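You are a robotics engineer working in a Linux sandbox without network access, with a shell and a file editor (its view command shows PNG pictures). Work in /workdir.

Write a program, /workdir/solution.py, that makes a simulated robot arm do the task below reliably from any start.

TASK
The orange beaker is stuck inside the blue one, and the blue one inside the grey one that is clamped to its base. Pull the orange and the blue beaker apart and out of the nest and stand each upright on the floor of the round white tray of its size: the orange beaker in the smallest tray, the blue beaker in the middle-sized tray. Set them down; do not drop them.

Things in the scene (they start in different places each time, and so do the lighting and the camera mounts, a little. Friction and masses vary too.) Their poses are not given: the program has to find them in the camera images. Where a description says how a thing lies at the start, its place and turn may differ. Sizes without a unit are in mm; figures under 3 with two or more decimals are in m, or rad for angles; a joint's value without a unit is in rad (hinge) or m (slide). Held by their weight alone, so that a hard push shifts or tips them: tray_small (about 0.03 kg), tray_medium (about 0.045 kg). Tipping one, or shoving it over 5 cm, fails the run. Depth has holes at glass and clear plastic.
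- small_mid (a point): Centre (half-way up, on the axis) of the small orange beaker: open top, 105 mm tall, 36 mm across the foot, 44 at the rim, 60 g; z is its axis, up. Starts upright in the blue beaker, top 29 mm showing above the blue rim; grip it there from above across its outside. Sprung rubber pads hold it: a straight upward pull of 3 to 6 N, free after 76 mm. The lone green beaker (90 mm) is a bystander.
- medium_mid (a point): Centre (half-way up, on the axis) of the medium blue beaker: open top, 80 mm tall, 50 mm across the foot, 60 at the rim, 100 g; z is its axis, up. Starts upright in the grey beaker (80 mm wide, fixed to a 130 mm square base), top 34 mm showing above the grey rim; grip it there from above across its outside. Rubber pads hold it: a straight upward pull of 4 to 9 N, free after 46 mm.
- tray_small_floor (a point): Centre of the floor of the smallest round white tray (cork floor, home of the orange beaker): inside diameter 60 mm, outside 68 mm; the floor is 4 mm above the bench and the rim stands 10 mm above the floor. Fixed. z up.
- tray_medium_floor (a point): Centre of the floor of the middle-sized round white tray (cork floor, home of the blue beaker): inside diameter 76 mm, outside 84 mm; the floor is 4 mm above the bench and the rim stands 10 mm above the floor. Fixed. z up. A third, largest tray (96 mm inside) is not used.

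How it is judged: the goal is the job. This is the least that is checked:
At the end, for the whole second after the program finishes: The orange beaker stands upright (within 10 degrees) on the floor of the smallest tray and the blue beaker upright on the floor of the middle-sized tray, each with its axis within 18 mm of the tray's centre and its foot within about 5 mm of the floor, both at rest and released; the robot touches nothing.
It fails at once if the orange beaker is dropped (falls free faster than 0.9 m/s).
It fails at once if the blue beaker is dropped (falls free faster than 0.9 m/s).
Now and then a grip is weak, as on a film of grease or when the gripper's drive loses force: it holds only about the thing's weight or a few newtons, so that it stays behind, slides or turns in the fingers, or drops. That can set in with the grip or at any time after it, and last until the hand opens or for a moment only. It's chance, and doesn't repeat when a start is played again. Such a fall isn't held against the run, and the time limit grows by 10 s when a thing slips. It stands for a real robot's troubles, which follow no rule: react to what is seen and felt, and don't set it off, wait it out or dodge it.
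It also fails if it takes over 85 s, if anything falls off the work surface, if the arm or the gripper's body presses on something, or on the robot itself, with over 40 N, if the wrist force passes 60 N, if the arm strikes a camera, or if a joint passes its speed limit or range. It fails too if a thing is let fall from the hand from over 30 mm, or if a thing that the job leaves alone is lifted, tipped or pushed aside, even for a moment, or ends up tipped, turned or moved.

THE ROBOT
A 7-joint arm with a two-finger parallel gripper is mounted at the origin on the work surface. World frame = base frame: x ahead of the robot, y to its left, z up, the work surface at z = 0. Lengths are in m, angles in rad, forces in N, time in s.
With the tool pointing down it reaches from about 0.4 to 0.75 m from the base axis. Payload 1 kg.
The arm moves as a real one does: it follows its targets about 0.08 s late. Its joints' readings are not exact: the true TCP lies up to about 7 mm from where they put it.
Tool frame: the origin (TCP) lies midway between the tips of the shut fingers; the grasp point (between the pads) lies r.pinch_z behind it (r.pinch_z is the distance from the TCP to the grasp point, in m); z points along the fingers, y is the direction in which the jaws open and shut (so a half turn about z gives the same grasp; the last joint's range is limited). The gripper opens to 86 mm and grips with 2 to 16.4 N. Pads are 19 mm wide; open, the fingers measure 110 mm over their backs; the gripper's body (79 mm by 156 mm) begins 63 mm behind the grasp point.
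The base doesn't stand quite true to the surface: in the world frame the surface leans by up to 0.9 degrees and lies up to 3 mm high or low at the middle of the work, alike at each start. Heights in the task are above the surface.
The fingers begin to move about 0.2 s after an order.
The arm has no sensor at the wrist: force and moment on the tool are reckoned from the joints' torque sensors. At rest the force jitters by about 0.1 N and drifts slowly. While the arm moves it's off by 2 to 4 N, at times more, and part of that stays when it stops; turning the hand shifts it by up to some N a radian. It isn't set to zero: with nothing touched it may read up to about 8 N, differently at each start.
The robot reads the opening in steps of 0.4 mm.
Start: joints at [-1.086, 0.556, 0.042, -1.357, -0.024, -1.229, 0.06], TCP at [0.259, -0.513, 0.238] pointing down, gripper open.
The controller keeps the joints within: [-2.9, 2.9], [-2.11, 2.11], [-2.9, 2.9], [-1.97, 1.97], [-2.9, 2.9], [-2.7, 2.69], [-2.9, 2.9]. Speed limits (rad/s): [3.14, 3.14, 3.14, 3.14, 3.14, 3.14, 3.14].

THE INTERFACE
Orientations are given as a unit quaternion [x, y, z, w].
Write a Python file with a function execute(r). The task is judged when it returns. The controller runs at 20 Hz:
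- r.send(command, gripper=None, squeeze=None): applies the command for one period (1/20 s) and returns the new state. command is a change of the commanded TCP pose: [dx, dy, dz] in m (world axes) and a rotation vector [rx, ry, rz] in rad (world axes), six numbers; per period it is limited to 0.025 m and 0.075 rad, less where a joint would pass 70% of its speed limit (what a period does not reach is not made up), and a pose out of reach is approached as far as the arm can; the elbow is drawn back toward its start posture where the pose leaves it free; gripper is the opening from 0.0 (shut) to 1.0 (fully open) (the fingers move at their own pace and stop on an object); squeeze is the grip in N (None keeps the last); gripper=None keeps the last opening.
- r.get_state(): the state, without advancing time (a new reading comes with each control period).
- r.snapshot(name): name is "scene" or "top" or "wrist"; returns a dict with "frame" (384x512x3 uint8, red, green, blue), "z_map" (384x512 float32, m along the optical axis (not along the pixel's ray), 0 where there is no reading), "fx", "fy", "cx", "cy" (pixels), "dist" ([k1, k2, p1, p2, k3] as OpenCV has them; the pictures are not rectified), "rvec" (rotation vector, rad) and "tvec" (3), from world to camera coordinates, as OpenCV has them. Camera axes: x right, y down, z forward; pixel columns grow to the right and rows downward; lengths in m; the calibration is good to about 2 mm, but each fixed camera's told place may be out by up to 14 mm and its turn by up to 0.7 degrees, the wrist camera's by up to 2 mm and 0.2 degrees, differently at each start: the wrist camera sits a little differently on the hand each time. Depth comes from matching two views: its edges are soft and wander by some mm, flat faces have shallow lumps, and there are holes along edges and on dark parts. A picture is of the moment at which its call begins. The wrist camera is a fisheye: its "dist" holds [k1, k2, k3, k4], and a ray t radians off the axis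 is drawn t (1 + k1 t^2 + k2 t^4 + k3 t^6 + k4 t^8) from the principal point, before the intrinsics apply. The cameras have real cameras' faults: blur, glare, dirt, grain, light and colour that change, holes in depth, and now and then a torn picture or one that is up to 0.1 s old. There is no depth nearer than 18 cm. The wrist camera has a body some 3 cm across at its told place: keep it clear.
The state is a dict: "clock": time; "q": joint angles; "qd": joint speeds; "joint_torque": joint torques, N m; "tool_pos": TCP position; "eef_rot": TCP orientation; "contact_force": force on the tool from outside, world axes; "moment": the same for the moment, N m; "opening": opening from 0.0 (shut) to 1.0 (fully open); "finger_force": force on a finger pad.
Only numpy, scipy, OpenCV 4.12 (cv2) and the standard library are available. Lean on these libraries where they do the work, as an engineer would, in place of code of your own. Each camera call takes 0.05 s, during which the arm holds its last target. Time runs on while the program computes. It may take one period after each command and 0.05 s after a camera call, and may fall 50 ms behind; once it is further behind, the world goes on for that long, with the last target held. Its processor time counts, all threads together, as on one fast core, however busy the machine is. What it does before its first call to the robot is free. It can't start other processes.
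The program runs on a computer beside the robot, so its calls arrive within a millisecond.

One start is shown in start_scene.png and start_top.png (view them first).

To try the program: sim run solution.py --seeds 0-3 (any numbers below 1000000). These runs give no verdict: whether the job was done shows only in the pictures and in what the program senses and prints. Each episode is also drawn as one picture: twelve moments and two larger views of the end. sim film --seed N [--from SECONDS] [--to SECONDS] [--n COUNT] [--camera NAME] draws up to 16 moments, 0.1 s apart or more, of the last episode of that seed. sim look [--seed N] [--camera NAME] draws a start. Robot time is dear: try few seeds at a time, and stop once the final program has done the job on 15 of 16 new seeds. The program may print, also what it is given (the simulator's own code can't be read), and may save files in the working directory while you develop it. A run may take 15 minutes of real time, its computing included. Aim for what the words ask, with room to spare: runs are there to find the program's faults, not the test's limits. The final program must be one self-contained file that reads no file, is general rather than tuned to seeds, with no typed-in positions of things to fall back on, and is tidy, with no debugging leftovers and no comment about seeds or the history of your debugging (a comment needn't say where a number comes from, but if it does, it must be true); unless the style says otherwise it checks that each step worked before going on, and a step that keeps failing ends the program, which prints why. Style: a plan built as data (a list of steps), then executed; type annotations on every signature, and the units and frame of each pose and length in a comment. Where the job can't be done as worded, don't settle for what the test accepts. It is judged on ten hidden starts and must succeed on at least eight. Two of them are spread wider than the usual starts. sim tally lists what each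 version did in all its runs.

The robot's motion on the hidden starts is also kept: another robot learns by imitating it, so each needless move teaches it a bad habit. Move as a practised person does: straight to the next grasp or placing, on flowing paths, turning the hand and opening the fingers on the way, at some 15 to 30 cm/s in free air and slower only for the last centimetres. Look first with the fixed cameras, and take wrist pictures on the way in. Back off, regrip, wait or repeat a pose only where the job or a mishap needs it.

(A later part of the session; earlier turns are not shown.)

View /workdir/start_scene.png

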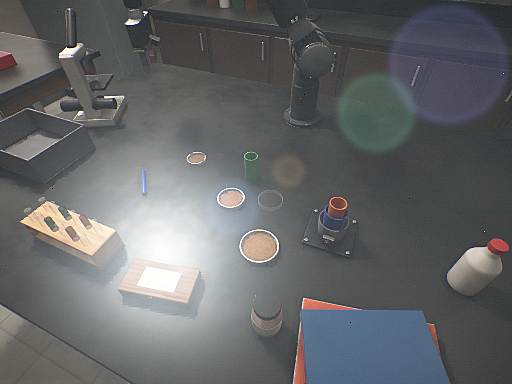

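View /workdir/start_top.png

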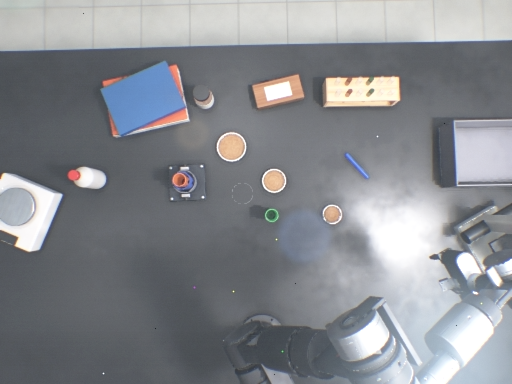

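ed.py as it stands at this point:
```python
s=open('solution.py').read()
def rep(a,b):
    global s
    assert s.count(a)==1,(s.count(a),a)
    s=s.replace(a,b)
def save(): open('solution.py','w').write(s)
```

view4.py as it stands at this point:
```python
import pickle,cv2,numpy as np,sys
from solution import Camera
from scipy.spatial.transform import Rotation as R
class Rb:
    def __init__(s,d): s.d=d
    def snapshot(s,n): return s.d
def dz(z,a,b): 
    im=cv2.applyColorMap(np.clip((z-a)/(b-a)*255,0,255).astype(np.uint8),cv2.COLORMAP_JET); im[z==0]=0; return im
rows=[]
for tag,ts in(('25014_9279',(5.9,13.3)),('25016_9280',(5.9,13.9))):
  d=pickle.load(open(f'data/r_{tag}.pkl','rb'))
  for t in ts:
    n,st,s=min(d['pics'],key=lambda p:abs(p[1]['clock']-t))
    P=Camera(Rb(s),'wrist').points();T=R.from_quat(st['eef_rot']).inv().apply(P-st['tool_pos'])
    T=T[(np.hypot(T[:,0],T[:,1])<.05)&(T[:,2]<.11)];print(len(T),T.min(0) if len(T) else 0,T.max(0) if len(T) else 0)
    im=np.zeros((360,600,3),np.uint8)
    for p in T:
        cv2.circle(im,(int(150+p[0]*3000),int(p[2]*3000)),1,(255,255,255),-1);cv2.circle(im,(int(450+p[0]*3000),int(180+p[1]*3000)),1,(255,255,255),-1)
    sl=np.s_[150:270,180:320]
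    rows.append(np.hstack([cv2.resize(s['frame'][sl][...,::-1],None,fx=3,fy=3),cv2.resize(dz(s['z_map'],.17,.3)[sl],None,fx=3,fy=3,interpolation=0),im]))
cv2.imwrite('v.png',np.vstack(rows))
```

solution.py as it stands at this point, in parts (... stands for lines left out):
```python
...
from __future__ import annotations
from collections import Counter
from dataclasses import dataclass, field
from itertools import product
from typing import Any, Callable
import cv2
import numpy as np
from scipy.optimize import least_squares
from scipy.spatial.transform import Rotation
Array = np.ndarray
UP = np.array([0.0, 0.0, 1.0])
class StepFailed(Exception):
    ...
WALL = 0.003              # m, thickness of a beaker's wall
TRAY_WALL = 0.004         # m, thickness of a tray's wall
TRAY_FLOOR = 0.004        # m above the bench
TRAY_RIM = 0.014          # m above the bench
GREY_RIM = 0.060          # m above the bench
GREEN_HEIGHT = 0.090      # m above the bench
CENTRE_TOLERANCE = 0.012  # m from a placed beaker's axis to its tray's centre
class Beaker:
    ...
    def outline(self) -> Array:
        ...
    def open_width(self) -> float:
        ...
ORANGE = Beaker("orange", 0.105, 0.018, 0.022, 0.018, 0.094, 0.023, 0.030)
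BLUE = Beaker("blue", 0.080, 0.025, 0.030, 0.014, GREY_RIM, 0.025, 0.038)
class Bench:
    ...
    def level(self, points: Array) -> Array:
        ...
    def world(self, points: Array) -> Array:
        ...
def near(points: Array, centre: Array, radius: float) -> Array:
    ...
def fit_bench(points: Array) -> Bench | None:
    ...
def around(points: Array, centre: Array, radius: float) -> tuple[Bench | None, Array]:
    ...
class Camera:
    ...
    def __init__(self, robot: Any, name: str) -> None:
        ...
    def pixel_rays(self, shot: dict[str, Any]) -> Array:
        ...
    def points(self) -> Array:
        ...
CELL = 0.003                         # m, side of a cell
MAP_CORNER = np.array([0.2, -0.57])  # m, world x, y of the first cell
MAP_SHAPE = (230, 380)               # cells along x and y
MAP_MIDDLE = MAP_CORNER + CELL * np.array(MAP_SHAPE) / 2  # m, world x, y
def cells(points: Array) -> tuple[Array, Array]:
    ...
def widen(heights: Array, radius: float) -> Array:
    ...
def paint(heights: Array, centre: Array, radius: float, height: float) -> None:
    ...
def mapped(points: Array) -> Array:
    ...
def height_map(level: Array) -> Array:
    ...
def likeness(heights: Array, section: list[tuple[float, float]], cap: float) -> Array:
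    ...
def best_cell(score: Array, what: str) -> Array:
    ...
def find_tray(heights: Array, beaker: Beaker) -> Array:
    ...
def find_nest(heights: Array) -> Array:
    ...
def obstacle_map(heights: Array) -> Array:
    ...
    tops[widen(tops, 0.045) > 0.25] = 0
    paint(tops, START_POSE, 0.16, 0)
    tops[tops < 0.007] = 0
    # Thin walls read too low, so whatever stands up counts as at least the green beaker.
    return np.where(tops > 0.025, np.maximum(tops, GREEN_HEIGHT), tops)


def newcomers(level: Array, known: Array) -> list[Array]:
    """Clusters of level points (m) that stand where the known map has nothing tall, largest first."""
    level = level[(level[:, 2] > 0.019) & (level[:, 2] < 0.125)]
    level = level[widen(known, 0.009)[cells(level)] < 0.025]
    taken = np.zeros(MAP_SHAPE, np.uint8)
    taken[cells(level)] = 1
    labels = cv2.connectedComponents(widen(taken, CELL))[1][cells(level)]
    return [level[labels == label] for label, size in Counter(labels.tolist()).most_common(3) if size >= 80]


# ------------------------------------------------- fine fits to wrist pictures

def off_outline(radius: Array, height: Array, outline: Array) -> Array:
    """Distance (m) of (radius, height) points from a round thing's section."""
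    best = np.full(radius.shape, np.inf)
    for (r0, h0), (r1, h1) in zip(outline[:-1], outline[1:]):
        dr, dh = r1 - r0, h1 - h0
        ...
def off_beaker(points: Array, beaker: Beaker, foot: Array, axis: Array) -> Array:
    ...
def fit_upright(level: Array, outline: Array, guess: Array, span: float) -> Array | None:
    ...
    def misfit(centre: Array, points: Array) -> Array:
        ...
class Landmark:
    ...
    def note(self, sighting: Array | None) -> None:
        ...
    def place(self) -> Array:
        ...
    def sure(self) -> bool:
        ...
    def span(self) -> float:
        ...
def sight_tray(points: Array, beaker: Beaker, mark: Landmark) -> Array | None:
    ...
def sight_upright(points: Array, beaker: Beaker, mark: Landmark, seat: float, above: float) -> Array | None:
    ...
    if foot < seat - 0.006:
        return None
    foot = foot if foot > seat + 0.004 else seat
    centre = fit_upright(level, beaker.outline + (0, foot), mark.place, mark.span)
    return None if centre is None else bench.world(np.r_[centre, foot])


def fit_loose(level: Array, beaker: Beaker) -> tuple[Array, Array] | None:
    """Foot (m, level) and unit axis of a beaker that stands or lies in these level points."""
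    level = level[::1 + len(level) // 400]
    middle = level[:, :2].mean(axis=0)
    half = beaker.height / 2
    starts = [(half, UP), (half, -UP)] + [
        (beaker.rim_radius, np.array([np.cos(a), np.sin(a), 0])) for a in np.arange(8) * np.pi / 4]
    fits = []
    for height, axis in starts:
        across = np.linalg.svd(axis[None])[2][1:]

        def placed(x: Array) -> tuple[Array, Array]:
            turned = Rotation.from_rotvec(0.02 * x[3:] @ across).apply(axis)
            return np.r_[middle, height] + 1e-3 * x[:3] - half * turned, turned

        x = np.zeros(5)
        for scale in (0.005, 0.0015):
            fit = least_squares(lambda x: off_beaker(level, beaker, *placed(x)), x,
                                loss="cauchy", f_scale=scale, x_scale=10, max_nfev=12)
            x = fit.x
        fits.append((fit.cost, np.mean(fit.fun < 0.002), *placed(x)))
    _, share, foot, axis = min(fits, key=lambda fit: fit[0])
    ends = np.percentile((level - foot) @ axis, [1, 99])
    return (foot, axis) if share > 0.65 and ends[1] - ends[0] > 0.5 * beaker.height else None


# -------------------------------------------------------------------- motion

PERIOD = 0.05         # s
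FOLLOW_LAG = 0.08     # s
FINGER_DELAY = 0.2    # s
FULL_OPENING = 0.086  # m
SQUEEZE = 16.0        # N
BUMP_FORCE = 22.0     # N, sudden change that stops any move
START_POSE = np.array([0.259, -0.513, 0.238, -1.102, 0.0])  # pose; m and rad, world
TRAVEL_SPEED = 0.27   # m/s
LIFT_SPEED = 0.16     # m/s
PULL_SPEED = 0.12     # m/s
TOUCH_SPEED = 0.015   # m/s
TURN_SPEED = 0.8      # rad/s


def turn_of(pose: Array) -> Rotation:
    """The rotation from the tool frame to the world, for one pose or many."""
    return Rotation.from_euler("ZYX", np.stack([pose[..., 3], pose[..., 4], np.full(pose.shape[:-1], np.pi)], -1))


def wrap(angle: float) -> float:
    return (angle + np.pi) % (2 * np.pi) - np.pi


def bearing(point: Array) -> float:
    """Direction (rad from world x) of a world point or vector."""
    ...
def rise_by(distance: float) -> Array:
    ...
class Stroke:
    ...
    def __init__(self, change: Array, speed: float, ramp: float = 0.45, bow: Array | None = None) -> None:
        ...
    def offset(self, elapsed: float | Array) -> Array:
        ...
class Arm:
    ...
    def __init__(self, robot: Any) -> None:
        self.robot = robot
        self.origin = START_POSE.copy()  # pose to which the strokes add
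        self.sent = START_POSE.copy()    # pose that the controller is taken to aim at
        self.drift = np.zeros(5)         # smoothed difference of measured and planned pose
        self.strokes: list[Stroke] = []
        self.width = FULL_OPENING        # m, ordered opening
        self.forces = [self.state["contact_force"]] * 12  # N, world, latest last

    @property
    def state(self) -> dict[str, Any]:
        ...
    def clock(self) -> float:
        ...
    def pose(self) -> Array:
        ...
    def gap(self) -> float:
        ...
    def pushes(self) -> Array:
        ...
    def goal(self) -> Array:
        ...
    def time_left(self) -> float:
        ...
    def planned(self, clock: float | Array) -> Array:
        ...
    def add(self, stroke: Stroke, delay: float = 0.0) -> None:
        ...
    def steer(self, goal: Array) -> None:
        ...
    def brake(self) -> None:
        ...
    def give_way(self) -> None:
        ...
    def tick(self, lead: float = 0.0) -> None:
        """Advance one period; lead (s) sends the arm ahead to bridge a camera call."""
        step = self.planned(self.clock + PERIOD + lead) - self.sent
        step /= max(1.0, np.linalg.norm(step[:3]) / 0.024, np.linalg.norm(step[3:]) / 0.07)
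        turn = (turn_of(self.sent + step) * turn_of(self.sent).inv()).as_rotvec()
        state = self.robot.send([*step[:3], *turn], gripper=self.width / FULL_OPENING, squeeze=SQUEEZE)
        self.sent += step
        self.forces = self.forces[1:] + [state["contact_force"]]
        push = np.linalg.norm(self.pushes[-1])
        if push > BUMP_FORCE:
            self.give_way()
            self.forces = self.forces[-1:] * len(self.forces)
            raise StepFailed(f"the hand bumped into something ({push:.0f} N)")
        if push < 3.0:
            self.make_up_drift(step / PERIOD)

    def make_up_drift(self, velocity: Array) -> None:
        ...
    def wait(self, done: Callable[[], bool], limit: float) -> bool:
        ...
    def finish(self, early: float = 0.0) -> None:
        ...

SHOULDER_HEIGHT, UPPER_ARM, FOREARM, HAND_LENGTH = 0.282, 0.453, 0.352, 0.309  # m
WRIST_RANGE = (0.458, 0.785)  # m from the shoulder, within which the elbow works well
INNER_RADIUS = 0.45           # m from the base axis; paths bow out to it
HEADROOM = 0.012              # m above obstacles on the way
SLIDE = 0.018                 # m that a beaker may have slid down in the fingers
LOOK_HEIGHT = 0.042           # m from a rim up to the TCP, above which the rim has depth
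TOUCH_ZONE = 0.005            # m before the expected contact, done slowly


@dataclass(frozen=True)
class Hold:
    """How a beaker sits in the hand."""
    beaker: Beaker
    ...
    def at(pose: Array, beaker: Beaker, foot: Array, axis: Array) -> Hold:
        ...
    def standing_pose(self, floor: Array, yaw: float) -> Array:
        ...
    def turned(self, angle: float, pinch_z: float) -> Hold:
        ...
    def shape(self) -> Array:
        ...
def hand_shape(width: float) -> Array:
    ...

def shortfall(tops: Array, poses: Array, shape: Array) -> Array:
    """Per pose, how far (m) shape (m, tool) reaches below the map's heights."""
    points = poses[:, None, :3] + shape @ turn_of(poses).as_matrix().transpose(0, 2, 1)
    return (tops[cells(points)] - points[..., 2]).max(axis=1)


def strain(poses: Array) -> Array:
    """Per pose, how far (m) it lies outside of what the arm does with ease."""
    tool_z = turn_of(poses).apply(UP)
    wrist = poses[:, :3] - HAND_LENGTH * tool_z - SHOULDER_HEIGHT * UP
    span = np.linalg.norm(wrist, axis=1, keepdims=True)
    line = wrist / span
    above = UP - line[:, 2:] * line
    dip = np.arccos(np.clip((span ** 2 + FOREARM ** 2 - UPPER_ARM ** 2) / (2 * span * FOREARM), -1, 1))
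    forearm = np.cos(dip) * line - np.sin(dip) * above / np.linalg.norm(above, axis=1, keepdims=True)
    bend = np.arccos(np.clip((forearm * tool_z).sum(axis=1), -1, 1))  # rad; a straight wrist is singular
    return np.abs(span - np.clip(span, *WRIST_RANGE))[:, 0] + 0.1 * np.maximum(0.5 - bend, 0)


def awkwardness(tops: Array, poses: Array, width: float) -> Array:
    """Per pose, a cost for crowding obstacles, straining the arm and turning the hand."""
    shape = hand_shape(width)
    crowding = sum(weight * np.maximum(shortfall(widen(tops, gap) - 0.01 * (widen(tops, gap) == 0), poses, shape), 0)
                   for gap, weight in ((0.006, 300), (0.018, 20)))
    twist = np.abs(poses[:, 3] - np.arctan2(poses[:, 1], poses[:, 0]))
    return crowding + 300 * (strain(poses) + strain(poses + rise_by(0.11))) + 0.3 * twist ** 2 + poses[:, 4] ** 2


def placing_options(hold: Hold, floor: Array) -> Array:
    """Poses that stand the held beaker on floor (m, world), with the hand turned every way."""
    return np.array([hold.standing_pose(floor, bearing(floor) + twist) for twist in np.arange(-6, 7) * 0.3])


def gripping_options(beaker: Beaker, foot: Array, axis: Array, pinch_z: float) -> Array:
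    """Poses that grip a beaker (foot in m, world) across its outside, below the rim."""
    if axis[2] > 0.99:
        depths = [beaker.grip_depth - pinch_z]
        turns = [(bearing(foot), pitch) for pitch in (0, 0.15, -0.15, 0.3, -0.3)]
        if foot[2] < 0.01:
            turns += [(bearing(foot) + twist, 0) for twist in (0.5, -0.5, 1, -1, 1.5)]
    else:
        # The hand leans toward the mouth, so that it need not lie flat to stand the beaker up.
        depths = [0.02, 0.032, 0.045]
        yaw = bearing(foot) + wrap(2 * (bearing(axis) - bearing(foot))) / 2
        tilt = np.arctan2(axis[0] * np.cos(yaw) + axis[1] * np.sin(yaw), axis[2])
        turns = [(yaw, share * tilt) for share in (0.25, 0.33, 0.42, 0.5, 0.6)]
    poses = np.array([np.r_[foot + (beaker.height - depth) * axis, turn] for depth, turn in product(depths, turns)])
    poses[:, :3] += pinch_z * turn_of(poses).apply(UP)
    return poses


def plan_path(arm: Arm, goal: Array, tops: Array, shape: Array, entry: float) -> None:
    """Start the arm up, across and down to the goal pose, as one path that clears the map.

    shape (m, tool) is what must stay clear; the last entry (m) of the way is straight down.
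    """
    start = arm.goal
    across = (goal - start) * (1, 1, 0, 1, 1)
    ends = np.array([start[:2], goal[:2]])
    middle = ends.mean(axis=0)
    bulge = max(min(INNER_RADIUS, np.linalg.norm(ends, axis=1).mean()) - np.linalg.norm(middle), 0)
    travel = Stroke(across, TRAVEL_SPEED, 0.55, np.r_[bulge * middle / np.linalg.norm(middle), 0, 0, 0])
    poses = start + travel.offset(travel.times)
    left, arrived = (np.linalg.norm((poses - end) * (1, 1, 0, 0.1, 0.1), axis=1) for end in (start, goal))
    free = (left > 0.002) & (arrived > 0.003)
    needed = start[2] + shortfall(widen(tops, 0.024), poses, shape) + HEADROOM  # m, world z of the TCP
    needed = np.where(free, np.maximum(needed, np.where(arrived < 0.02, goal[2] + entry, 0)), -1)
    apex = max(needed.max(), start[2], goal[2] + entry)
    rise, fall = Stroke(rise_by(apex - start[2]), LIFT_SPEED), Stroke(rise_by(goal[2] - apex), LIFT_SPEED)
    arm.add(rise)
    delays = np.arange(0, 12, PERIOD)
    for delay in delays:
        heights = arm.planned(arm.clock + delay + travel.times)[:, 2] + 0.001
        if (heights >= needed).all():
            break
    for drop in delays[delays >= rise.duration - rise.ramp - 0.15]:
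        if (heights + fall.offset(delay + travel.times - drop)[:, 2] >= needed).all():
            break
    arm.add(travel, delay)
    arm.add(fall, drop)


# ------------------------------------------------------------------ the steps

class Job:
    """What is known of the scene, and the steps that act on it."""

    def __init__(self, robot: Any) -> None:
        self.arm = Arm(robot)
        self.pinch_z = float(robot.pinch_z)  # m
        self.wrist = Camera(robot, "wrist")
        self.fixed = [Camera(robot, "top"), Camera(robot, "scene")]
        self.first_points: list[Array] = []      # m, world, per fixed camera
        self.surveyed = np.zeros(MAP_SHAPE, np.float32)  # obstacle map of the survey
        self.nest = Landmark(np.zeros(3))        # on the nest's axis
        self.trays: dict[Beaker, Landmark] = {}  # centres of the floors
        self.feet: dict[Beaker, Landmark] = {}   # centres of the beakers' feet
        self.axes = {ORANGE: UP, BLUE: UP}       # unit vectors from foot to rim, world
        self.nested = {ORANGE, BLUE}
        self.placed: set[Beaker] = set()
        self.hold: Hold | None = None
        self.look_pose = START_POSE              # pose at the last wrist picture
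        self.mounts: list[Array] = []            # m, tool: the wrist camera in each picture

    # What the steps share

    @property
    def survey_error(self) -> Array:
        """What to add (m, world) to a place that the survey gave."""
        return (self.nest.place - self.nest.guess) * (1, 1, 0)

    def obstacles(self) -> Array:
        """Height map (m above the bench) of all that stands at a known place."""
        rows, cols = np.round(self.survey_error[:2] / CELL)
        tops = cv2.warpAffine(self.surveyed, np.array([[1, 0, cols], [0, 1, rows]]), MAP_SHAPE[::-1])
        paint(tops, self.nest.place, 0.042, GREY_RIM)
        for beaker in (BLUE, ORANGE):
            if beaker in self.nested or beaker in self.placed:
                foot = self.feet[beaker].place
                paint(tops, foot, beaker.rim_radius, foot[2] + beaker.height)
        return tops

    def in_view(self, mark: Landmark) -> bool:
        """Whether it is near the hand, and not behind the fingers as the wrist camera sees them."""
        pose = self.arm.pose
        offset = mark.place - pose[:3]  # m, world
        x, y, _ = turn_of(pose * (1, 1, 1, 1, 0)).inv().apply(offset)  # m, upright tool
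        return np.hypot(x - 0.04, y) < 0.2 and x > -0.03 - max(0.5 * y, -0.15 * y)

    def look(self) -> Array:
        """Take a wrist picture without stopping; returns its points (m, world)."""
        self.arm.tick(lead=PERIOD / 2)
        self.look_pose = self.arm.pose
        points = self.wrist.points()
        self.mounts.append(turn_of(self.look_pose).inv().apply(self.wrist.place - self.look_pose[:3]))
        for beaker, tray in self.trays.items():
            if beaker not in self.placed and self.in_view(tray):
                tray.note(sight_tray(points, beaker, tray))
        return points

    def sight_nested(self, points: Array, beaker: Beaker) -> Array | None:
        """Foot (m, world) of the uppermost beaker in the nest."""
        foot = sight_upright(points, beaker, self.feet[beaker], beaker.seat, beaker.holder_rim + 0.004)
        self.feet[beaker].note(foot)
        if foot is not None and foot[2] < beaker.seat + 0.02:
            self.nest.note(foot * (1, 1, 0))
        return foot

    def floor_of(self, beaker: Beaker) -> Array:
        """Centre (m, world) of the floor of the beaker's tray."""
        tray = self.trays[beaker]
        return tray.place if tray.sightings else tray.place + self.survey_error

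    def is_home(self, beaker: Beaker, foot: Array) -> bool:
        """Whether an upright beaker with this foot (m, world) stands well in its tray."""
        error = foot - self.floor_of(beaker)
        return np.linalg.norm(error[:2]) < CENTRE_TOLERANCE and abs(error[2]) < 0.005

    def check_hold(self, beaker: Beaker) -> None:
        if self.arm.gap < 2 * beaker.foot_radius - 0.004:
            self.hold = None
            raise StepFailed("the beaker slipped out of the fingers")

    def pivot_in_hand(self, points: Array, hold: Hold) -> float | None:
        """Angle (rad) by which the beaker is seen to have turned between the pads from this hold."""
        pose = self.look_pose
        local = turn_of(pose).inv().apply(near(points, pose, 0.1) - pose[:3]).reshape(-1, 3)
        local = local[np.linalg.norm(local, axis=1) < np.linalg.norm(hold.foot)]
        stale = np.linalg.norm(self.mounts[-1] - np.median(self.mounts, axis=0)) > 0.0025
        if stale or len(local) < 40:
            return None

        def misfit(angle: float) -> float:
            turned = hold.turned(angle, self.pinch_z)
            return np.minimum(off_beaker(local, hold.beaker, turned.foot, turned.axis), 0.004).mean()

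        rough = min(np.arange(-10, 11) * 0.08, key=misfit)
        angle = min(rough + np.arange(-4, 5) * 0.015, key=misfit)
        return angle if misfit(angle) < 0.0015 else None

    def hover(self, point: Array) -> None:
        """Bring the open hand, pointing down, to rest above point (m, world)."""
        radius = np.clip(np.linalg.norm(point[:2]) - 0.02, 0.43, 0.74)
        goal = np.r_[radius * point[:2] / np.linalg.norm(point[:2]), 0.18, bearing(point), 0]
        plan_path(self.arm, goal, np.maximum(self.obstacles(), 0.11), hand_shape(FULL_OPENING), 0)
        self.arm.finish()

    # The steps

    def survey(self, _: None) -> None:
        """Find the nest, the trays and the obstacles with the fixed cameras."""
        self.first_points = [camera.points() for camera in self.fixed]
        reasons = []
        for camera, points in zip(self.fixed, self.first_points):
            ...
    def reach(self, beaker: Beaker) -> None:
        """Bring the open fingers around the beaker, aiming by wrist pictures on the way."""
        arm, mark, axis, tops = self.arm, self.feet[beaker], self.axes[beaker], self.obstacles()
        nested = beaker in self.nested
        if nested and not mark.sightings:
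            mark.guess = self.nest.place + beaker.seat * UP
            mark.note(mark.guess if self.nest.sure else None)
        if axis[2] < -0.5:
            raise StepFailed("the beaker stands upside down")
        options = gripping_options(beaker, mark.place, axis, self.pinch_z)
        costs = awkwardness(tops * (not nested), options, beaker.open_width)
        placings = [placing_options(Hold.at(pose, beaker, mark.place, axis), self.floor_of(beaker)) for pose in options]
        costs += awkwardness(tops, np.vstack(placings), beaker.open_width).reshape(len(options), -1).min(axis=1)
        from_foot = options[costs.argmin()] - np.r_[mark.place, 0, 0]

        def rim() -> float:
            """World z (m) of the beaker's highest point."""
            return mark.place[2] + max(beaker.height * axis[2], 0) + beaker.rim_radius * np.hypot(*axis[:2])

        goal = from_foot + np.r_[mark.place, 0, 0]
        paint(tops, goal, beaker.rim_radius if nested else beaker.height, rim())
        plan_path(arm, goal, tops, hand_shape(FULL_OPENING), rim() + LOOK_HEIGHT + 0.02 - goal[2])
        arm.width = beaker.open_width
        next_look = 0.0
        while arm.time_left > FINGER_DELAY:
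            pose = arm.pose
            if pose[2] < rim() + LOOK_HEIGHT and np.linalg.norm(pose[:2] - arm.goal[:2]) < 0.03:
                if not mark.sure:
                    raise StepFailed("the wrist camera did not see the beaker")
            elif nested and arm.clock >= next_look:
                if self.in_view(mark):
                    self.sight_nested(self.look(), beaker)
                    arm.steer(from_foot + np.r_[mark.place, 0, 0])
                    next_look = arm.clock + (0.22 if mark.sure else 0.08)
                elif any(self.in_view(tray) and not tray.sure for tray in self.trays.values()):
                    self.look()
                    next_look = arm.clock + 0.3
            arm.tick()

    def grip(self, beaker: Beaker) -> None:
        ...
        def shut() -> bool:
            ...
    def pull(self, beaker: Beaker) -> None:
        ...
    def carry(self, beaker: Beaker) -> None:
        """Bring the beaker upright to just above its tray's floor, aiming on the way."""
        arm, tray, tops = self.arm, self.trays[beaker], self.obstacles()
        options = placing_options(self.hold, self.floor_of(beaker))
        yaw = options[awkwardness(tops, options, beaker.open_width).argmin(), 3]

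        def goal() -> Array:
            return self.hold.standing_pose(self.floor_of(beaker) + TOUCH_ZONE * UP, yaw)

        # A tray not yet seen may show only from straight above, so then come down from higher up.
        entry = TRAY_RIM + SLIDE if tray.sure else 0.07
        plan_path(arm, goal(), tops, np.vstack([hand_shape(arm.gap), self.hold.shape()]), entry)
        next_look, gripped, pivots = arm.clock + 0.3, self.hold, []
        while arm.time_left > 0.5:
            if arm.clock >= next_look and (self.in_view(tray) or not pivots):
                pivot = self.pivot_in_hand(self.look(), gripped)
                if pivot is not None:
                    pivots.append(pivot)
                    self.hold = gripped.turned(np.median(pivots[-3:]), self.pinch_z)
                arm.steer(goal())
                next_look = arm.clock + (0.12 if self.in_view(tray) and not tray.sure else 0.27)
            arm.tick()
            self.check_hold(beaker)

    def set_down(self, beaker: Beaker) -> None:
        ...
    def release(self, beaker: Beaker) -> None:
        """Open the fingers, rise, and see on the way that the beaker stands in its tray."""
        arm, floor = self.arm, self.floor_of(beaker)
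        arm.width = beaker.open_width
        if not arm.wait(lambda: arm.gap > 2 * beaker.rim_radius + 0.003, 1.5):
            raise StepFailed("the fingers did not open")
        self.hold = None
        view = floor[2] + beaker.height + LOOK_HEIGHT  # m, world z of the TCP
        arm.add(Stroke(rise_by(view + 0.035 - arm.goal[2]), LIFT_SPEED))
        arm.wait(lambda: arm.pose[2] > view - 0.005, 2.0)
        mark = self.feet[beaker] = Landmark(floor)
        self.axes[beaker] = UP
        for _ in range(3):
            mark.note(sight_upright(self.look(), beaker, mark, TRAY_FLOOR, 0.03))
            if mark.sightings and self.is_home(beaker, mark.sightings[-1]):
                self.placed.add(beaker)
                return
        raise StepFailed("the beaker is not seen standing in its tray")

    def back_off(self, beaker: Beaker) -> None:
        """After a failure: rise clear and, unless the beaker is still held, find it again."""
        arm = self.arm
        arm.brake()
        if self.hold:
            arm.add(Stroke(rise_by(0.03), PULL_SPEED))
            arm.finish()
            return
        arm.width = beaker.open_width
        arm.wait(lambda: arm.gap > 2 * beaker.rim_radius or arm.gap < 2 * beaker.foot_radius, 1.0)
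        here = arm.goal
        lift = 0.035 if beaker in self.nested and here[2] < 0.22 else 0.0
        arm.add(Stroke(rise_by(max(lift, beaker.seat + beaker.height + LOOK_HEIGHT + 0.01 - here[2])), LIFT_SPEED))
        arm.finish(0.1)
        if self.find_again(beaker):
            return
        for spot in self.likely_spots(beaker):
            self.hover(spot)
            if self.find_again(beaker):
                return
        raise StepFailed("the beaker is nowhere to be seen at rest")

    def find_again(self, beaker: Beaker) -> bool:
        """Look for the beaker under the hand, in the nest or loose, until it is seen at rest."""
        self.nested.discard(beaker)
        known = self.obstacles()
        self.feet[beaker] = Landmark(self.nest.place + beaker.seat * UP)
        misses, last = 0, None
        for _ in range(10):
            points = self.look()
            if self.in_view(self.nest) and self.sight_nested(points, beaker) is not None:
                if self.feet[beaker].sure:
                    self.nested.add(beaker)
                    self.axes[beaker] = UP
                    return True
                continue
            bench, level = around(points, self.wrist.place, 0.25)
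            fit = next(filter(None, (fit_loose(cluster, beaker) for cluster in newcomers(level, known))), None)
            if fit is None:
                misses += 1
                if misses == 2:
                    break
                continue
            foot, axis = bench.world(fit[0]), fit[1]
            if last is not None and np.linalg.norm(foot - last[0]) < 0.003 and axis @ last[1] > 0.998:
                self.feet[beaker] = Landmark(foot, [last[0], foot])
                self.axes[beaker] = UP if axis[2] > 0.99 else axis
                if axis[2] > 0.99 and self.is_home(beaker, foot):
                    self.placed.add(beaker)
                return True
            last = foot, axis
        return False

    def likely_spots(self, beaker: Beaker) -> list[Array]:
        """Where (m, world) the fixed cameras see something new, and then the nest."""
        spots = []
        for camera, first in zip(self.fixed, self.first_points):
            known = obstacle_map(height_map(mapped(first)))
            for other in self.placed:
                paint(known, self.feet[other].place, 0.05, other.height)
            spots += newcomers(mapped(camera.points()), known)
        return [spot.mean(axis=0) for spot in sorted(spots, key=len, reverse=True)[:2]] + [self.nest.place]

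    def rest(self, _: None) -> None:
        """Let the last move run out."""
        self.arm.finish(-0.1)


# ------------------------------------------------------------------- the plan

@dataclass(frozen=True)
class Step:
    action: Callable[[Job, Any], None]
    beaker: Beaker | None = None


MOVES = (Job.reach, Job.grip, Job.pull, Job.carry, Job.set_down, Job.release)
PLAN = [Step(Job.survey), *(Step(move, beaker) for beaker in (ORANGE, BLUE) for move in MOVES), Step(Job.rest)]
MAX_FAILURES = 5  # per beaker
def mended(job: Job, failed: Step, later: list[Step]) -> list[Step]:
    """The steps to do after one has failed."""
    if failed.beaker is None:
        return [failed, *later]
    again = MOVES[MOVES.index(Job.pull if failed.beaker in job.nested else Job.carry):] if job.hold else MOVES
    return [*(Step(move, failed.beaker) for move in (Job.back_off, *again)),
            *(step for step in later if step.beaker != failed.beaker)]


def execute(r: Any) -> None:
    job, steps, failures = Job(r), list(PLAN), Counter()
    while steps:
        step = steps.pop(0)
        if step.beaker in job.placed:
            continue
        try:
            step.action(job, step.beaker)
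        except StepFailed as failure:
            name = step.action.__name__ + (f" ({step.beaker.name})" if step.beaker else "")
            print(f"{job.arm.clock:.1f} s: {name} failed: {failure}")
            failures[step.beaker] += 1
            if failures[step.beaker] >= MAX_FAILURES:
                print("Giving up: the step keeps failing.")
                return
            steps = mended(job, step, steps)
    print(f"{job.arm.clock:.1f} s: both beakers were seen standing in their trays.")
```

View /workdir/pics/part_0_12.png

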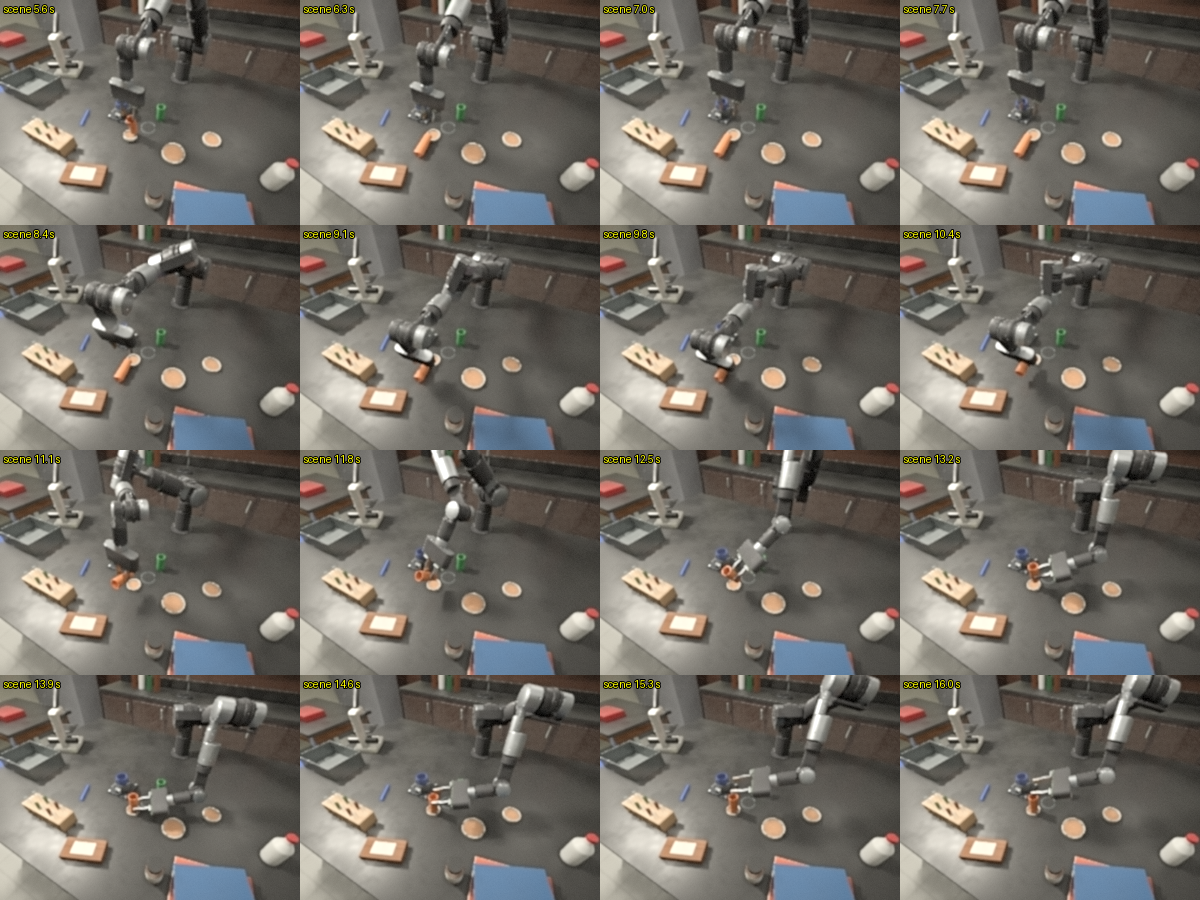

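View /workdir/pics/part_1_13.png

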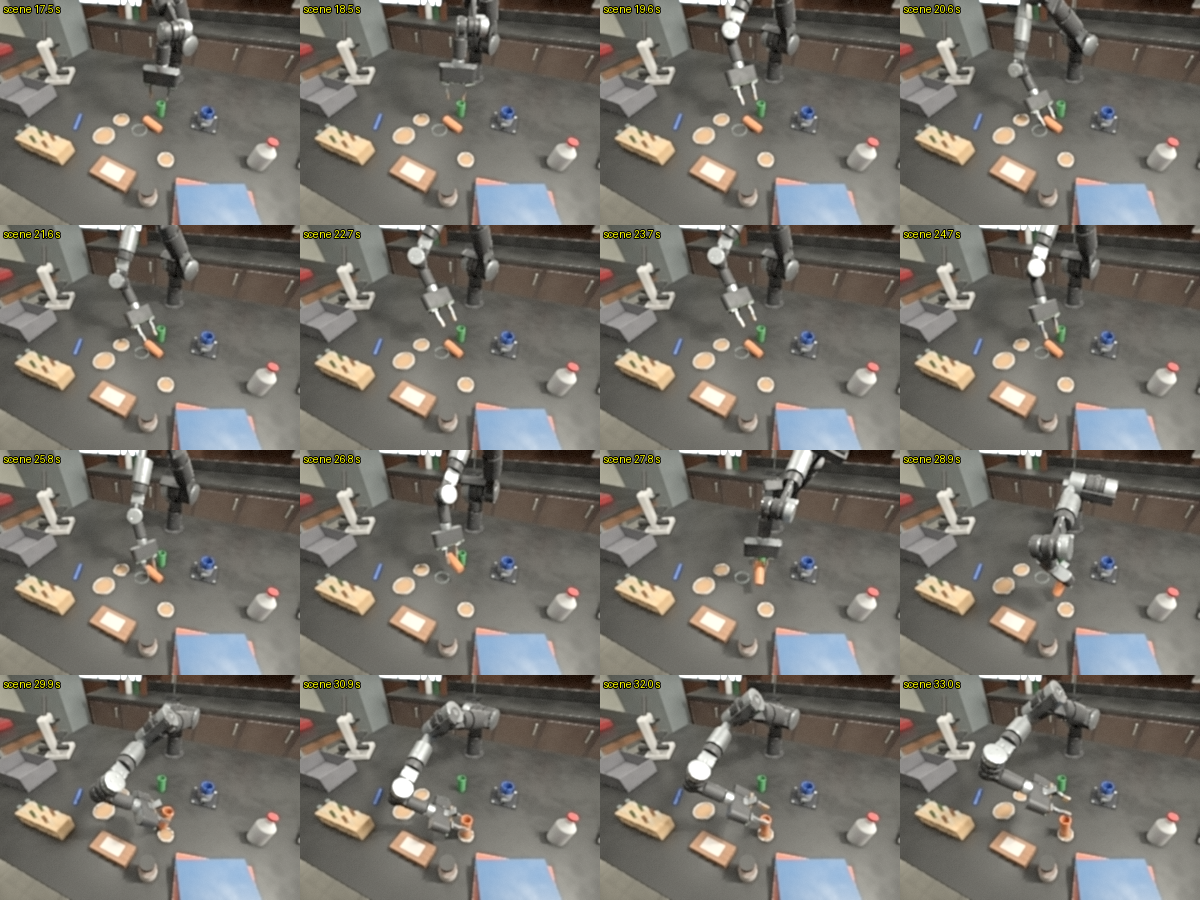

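```bash
cd /workdir; cat > e3.py <<'E'
import ed
from ed import rep,save
def between(a,b,new):
    i=ed.s.index(a); j=ed.s.index(b,i); ed.s=ed.s[:i]+new+ed.s[j:]
between("def newcomers(","# ------------------------------------------------- fine fits",'''def newcomers(level: Array, known: Array, ceiling: float) -> list[Array]:
    """Clusters of level points (m) in reach that rise above the known map, largest first.

    Points above ceiling (m above the bench) are taken for the robot.
    """
    level = near(level[(level[:, 2] > 0.019) & (level[:, 2] < ceiling)], np.zeros(2), 0.81)
    level = level[level[:, 2] > widen(known, 0.009)[cells(level)] + 0.008]
    taken = np.zeros(MAP_SHAPE, np.uint8)
    taken[cells(level)] = 1
    labels = cv2.connectedComponents(widen(taken, CELL))[1][cells(level)]
    return [level[labels == label] for label, size in Counter(labels.tolist()).most_common(2) if size >= 120]


''')
between("def fit_loose(","# -------------------------------------------------------------------- motion",'''def fit_loose(level: Array, beaker: Beaker) -> tuple[Array, Array] | None:
    """Foot (m, level) and unit axis of the beaker, if these level points show it standing or lying."""
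    half = beaker.height / 2

    def refine(middle: Array, axis: Array, count: int, scale: float) -> tuple[float, Array, Array]:
        """Cost, middle and axis after fitting about count points, robust beyond scale (m)."""
        points, across = level[::1 + len(level) // count], np.linalg.svd(axis[None])[2][1:]

        def moved(x: Array) -> tuple[Array, Array]:
            turned = axis + 0.2 * x[3:] @ across
            return middle + 0.01 * x[:3], turned / np.linalg.norm(turned)

        def misfit(x: Array) -> Array:
            centre, turned = moved(x)
            return off_beaker(points, beaker, centre - half * turned, turned)

        fit = least_squares(misfit, np.zeros(5), loss="cauchy", f_scale=scale, max_nfev=8)
        return (fit.cost, *moved(fit.x))

    low, high = np.percentile(level, [2, 98], axis=0)
    xy = (low + high)[:2] / 2
    lengthwise = np.r_[np.linalg.eigh(np.cov(level[:, :2].T))[1][:, 1], 0]
    starts = [(np.r_[xy, high[2] - drop], sign * axis) for sign in (1, -1)
              for drop, axis in ((half, UP), (beaker.rim_radius, lengthwise))]
    _, middle, axis = min((refine(*refine(*start, 150, 0.004)[1:], 400, 0.0015) for start in starts),
                          key=lambda fit: fit[0])
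    # The walls fix the axis; the ends of the points on them fix the place along it.
    along = (level - middle) @ axis
    radial = level - middle - along[:, None] * axis
    wall = beaker.foot_radius + (beaker.rim_radius - beaker.foot_radius) * (along + half) / beaker.height
    on = np.abs(np.linalg.norm(radial, axis=1) - wall + WALL / 2) < 0.003
    if on.mean() < 0.65 or np.linalg.svd(radial[on], compute_uv=False)[1] < 0.005 * np.sqrt(on.sum()):
        return None
    bottom, top = np.percentile(along[on], [1, 99])
    if axis[2] > 0.8:
        return middle + (top - beaker.height) * axis, axis
    whole = abs(top - bottom - beaker.height) < 0.2 * beaker.height
    return (middle + ((top + bottom) / 2 - half) * axis, axis) if whole else None


''')
# force guard
rep('''        if push > BUMP_FORCE:
            self.give_way()
            self.forces = self.forces[-1:] * len(self.forces)
''','''        if push > BUMP_FORCE and self.clock > self.last_bump + 0.6:
            self.give_way()
            self.last_bump = self.clock
''')
rep('''# N, world, latest last
''','''# N, world, latest last
        self.last_bump = -np.inf         # s, on the robot's clock
''')
between("def strain(","def plan_path(",'''def strain(poses: Array) -> Array:
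    """Per pose, how far (m, with 1 rad as 0.1 m) it lies outside of what the arm does with ease."""
    tool_y, tool_z = turn_of(poses).as_matrix().transpose(2, 0, 1)[1:]
    wrist = poses[:, :3] - HAND_LENGTH * tool_z - SHOULDER_HEIGHT * UP  # m, from the shoulder
    span = np.linalg.norm(wrist, axis=1, keepdims=True)
    line = wrist / span
    above = UP - line[:, 2:] * line
    dip = np.arccos(np.clip((span ** 2 + FOREARM ** 2 - UPPER_ARM ** 2) / (2 * span * FOREARM), -1, 1))
    forearm = np.cos(dip) * line - np.sin(dip) * above / np.linalg.norm(above, axis=1, keepdims=True)
    hinge = np.cross(tool_z, forearm)
    bend = np.arccos(np.clip((forearm * tool_z).sum(axis=1), -1, 1))  # rad; a straight wrist is singular
    roll = np.arccos(np.clip((hinge * tool_y).sum(axis=1) / (np.sin(bend) + 1e-9), -1, 1))  # rad, last joint
    return (np.abs(span - np.clip(span, *WRIST_RANGE))[:, 0]
            + 0.1 * (np.maximum(0.5 - bend, 0) + np.maximum(roll - 2.4, 0)))


def twist(poses: Array) -> Array:
    """Per pose, the yaw (rad) beyond pointing tool x away from the base."""
    return poses[:, 3] - np.arctan2(poses[:, 1], poses[:, 0])


def awkwardness(tops: Array, starts: Array, poses: Array, width: float) -> Array:
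    """Per start and pose, a cost for crowding the map's obstacles, straining the arm and turning the hand."""
    cost = 0.3 * (twist(poses) - twist(starts)) ** 2 + 0.1 * twist(poses) ** 2 + poses[:, 4] ** 2
    for gap, weight in ((0.006, 300), (0.018, 20)):  # m; touching is far worse than being close
        wide = widen(tops, gap)
        cost += weight * np.maximum(shortfall(np.where(wide > 0, wide, -0.01), poses, hand_shape(width)), 0)
    cost += 300 * (strain(poses) + strain(poses + rise_by(0.11)))
    for share in (0.25, 0.5, 0.75):
        cost += 30 * strain(starts + share * (poses - starts) + rise_by(0.11))
    return cost


def placing_options(hold: Hold, floor: Array) -> Array:
    """Poses that stand the held beaker on floor (m, world), with the hand turned every way."""
    return np.array([hold.standing_pose(floor, bearing(floor) + turn) for turn in np.arange(-7, 8) * 0.3])


def gripping_options(beaker: Beaker, foot: Array, axis: Array, pinch_z: float) -> Array:
    """Poses that grip a beaker (foot in m and unit axis, world) across its outside, below the rim."""
    if axis[2] > UPRIGHT:
        depths = [beaker.grip_depth - pinch_z]  # m from the rim to the grasp point
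        turns = [(bearing(foot), pitch) for pitch in (0, 0.15, -0.15, 0.3, -0.3)]
        if foot[2] < 0.01:
            turns += [(bearing(foot) + turn, 0) for turn in (0.5, -0.5, 1, -1, 1.5)]
    else:
        # The hand leans toward the mouth, so that it need not lie flat to stand the beaker up.
        depths, turns = [0.016, 0.028, 0.04], []
        for sign, share in product((1, -1), (0.15, 0.25, 0.35, 0.5, 0.6)):
            turn = wrap(bearing(sign * axis) - bearing(foot))
            if abs(turn) < 2.2:
                turns.append((bearing(foot) + turn, sign * share * np.arccos(axis[2])))
    poses = np.array([np.r_[foot + (beaker.height - depth) * axis, turn] for depth, turn in product(depths, turns)])
    poses[:, :3] += pinch_z * turn_of(poses).apply(UP)
    poses[:, 2] += 0.004 * np.hypot(*axis[:2])  # keeps the fingertips off the bench
    return poses


''')
rep('''TOUCH_ZONE = 0.005 ''','''UPRIGHT = 0.99                # least cosine of an upright beaker's tilt
TOUCH_ZONE = 0.005 ''')
rep('''        costs = awkwardness(tops * (not nested), options, beaker.open_width)
        placings = [placing_options(Hold.at(pose, beaker, mark.place, axis), self.floor_of(beaker)) for pose in options]
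        costs += awkwardness(tops, np.vstack(placings), beaker.open_width).reshape(len(options), -1).min(axis=1)
''','''        placings = np.vstack([placing_options(Hold.at(pose, beaker, mark.place, axis), self.floor_of(beaker))
                              for pose in options])
        onward = awkwardness(tops, options.repeat(len(placings) // len(options), axis=0), placings, beaker.open_width)
        costs = (awkwardness(tops * (not nested), arm.goal[None], options, beaker.open_width)
                 + onward.reshape(len(options), -1).min(axis=1))
''')
rep("awkwardness(tops, options, beaker.open_width).argmin()","awkwardness(tops, arm.goal[None], options, beaker.open_width).argmin()")
rep('''        self.look_pose = self.arm.pose
        points = self.wrist.points()
        self.mounts.append(turn_of(self.look_pose).inv().apply(self.wrist.place - self.look_pose[:3]))
''','''        self.look_state = self.arm.state
        points = self.wrist.points()
        self.mounts.append(to_tool(self.look_state, self.wrist.place))
''')
rep("self.look_pose = START_POSE              # pose at the last wrist picture","self.look_state = self.arm.state         # the robot's state at the last wrist picture\n        self.glimpse: Array | None = None        # m, world: what may be the lost beaker")
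rep('''        pose = self.look_pose
        local = turn_of(pose).inv().apply(near(points, pose, 0.1) - pose[:3]).reshape(-1, 3)
''','''        local = to_tool(self.look_state, near(points, self.look_state["tool_pos"], 0.1))
''')
rep('''def wrap(angle''','''def to_tool(state: dict[str, Any], points: Array) -> Array:
    """World points (m) in the tool frame of this robot state."""
    return (points - state["tool_pos"]) @ Rotation.from_quat(state["eef_rot"]).as_matrix()


def wrap(angle''')
between("    def hover(","    # The steps\n",'''    def hover(self, point: Array) -> None:
        """Bring the hand, pointing down, to rest with its camera above point (m, world)."""
        radius = np.clip(np.linalg.norm(point[:2]) - 0.06, 0.42, 0.72)
        height = np.clip(self.arm.goal[2], 0.18, 0.25)
        goal = np.r_[radius * point[:2] / np.linalg.norm(point[:2]), height, bearing(point), 0]
        plan_path(self.arm, goal, np.maximum(self.obstacles(), 0.11), hand_shape(FULL_OPENING), 0)
        self.arm.finish()

''')
rep('''        next_look, gripped, pivots = arm.clock + 0.3, self.hold, []
''','''        first_look, gripped, pivots = arm.clock + 0.3, self.hold, []
        next_look = first_look
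''')
rep("(self.in_view(tray) or not pivots)","(self.in_view(tray) or next_look == first_look)")
rep('''        arm.wait(lambda: arm.pose[2] > view - 0.005, 2.0)
''','''        arm.wait(lambda: arm.pose[2] > view - 0.005, 2.0)
        if abs(arm.goal[4]) > 0.35:  # from a hand tipped this far the camera cannot see the beaker
            self.hover(floor)
''')
between("    def back_off(","    def rest(",'''    def back_off(self, beaker: Beaker) -> None:
        """After a failure, stop and rise clear; an empty hand opens and rises until it can see."""
        arm = self.arm
        arm.brake()
        lift = 0.03
        if not self.hold:
            arm.width = beaker.open_width
            arm.wait(lambda: not 2 * beaker.foot_radius - 0.004 < arm.gap < 2 * beaker.rim_radius + 0.003, 1.0)
            here = arm.goal
            rim = beaker.seat + beaker.height  # m above the bench, the highest to be expected
            if np.linalg.norm(here[:2] - self.nest.place[:2]) < 0.08:
                rim = np.clip(here[2] - 0.015, rim, beaker.holder_rim + beaker.height)
            lift = max(rim + LOOK_HEIGHT + 0.01 - here[2], 0)
        arm.add(Stroke(rise_by(lift), LIFT_SPEED))
        arm.finish(0.1)

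    def search(self, beaker: Beaker) -> None:
        """Find a beaker that stayed behind or fell."""
        tried: list[Array] = []
        while not self.find_below(beaker):
            if len(tried) == 4:
                raise StepFailed("the beaker is nowhere to be seen at rest")
            spots = self.likely_spots()
            tried.append(next((spot for spot in spots
                               if all(np.linalg.norm((spot - old)[:2]) > 0.03 for old in tried)), spots[0]))
            self.hover(tried[-1])

    def find_below(self, beaker: Beaker) -> bool:
        """Look for the beaker under the hand, in the nest or loose, until it is seen at rest."""
        self.nested.discard(beaker)
        self.feet[beaker], self.glimpse = Landmark(self.nest.place + beaker.seat * UP), None
        known, misses, last = self.obstacles(), 0, None
        for _ in range(12):
            points = self.look()
            if self.in_view(self.nest) and self.sight_nested(points, beaker) is not None:
                if self.feet[beaker].sure:
                    self.nested.add(beaker)
                    self.axes[beaker] = UP
                    return True
                continue
            bench, level = around(points, self.wrist.place, 0.25)
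            clusters = newcomers(level, known, 0.21)
            fit = next(filter(None, (fit_loose(cluster, beaker) for cluster in clusters)), None)
            if fit is None:
                self.glimpse = clusters[0].mean(axis=0) if clusters else self.glimpse
                misses += 1
                if misses == 2:
                    break
                continue
            foot, axis = bench.world(fit[0]), fit[1]
            self.glimpse = foot + axis * beaker.height / 2
            if last is not None and np.linalg.norm(foot - last[0]) < 0.004 and axis @ last[1] > 0.997:
                self.feet[beaker] = Landmark(foot, [foot, foot])
                self.axes[beaker] = UP if axis[2] > UPRIGHT else axis
                if axis[2] > UPRIGHT and self.is_home(beaker, foot):
                    self.placed.add(beaker)
                return True
            last = foot, axis
        return False

    def likely_spots(self) -> list[Array]:
        """Where (m, world) the wrist camera or the fixed cameras see something new, and then the nest."""
        clusters = []
        for camera, first in zip(self.fixed, self.first_points):
            known = obstacle_map(height_map(mapped(first)))
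            for other in self.placed:
                paint(known, self.feet[other].place, 0.05, 0.125)
            clusters += newcomers(mapped(camera.points()), known, 0.125)
        spots = [self.glimpse, *(c.mean(axis=0) for c in sorted(clusters, key=len, reverse=True)), self.nest.place]
        return [spot for spot in spots if spot is not None]

''')
between("    again = MOVES[","def execute(",'''    if job.hold:
        again = MOVES[MOVES.index(Job.pull if failed.beaker in job.nested else Job.carry):]
    else:
        again = (Job.search, *MOVES)
    return [*(Step(move, failed.beaker) for move in (Job.back_off, *again)),
            *(step for step in later if step.beaker != failed.beaker)]


''')
save()
E
python3 e3.py; cat > an3.py <<'E'
import pickle,sys,time
from solution import *
np.set_printoptions(precision=3,suppress=True,linewidth=200)
class Rb:
    def __init__(s,d): s.d=d
    def snapshot(s,n): return s.d
for tag,t0,t1,b in [(a.split(',')[0],*map(float,a.split(',')[1:3]),ORANGE if a.endswith('o') else BLUE) for a in sys.argv[1:]]:
  d=pickle.load(open(f'data/r_{tag}.pkl','rb'));print(tag)
  first={n:Camera(Rb(s),n).points() for n,st,s in d['pics'][:2]}
  H=height_map(mapped(first['top']));known=obstacle_map(H);paint(known,find_nest(H),.06,.13)
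  for n,st,s in d['pics'][2:]:
    if not t0<st['clock']<t1 or st['finger_force']>1: continue
    cam=Camera(Rb(s),n);P=cam.points()
    if n!='wrist':
        print(n,[(len(c),c.mean(0)) for c in newcomers(mapped(P),obstacle_map(height_map(mapped(first[n]))),.125)]);continue
    bench,lv=around(P,cam.place,.25)
    for c in newcomers(lv,known,.21):
        t=time.process_time();r=fit_loose(c,b);print('%.2f'%st['clock'],len(c),c.mean(0),r,round(time.process_time()-t,2))
E
python3 an3.py 25720_31948,6,19,o 25721_31949,7,33,o
```

```text
25720_31948
6.77 722 [ 0.715 -0.026  0.042] (array([ 0.66 , -0.03 ,  0.033]), array([ 0.99 ,  0.113, -0.086])) 0.06
7.15 595 [ 0.708 -0.026  0.042] (array([ 0.66 , -0.028,  0.036]), array([ 0.985,  0.075, -0.155])) 0.05
top [(187, array([ 0.638, -0.016,  0.062]))]
scene [(418, array([ 0.641, -0.021,  0.075]))]
18.34 342 [ 0.623 -0.023  0.079] (array([ 0.63 , -0.022,  0.005]), array([-0.005,  0.008,  1.   ])) 0.05
18.65 356 [ 0.624 -0.022  0.08 ] (array([ 0.63 , -0.022,  0.005]), array([-0.003,  0.01 ,  1.   ])) 0.05
25721_31949
7.44 293 [0.798 0.02  0.031] None 0.06
7.44 292 [0.549 0.079 0.038] None 0.06
7.94 277 [0.798 0.02  0.031] None 0.06
8.29 277 [0.798 0.02  0.031] None 0.06
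8.73 271 [0.798 0.021 0.031] None 0.06
9.05 275 [0.798 0.022 0.031] None 0.08
9.46 273 [0.798 0.021 0.031] None 0.08
9.86 279 [0.798 0.02  0.031] None 0.09
10.29 282 [0.798 0.021 0.031] None 0.09
10.78 271 [0.799 0.021 0.031] None 0.08
15.32 283 [ 0.801 -0.002  0.032] None 0.09
15.42 296 [ 0.801 -0.001  0.032] None 0.09
top [(145, array([0.549, 0.079, 0.034]))]
scene [(312, array([0.533, 0.06 , 0.032]))]
17.42 773 [0.524 0.044 0.035] (array([0.542, 0.094, 0.018]), array([-0.355, -0.934,  0.032])) 0.09
17.42 315 [0.797 0.029 0.029] (array([0.811, 0.078, 0.017]), array([-0.001, -1.   ,  0.029])) 0.08
17.64 740 [0.525 0.047 0.035] (array([0.545, 0.094, 0.021]), array([-0.389, -0.921, -0.003])) 0.09
17.64 345 [0.797 0.025 0.029] (array([ 0.806, -0.032,  0.021]), array([ 0.087,  0.995, -0.051])) 0.08
22.35 324 [0.515 0.068 0.035] (array([0.541, 0.106, 0.019]), array([-0.433, -0.901,  0.03 ])) 0.08
22.60 349 [0.514 0.066 0.035] (array([0.541, 0.105, 0.019]), array([-0.478, -0.878,  0.025])) 0.09
22.81 357 [0.514 0.065 0.035] (array([0.542, 0.105, 0.02 ]), array([-0.455, -0.891,  0.008])) 0.08
23.02 362 [0.514 0.065 0.035] (array([0.489, 0.013, 0.026]), array([ 0.482,  0.871, -0.089])) 0.09
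23.34 350 [0.514 0.066 0.035] (array([0.49 , 0.012, 0.026]), array([ 0.46 ,  0.881, -0.107])) 0.08
23.58 368 [0.514 0.065 0.035] (array([0.54 , 0.106, 0.019]), array([-0.417, -0.908,  0.034])) 0.08
32.33 197 [0.676 0.19  0.098] None 0.07
```

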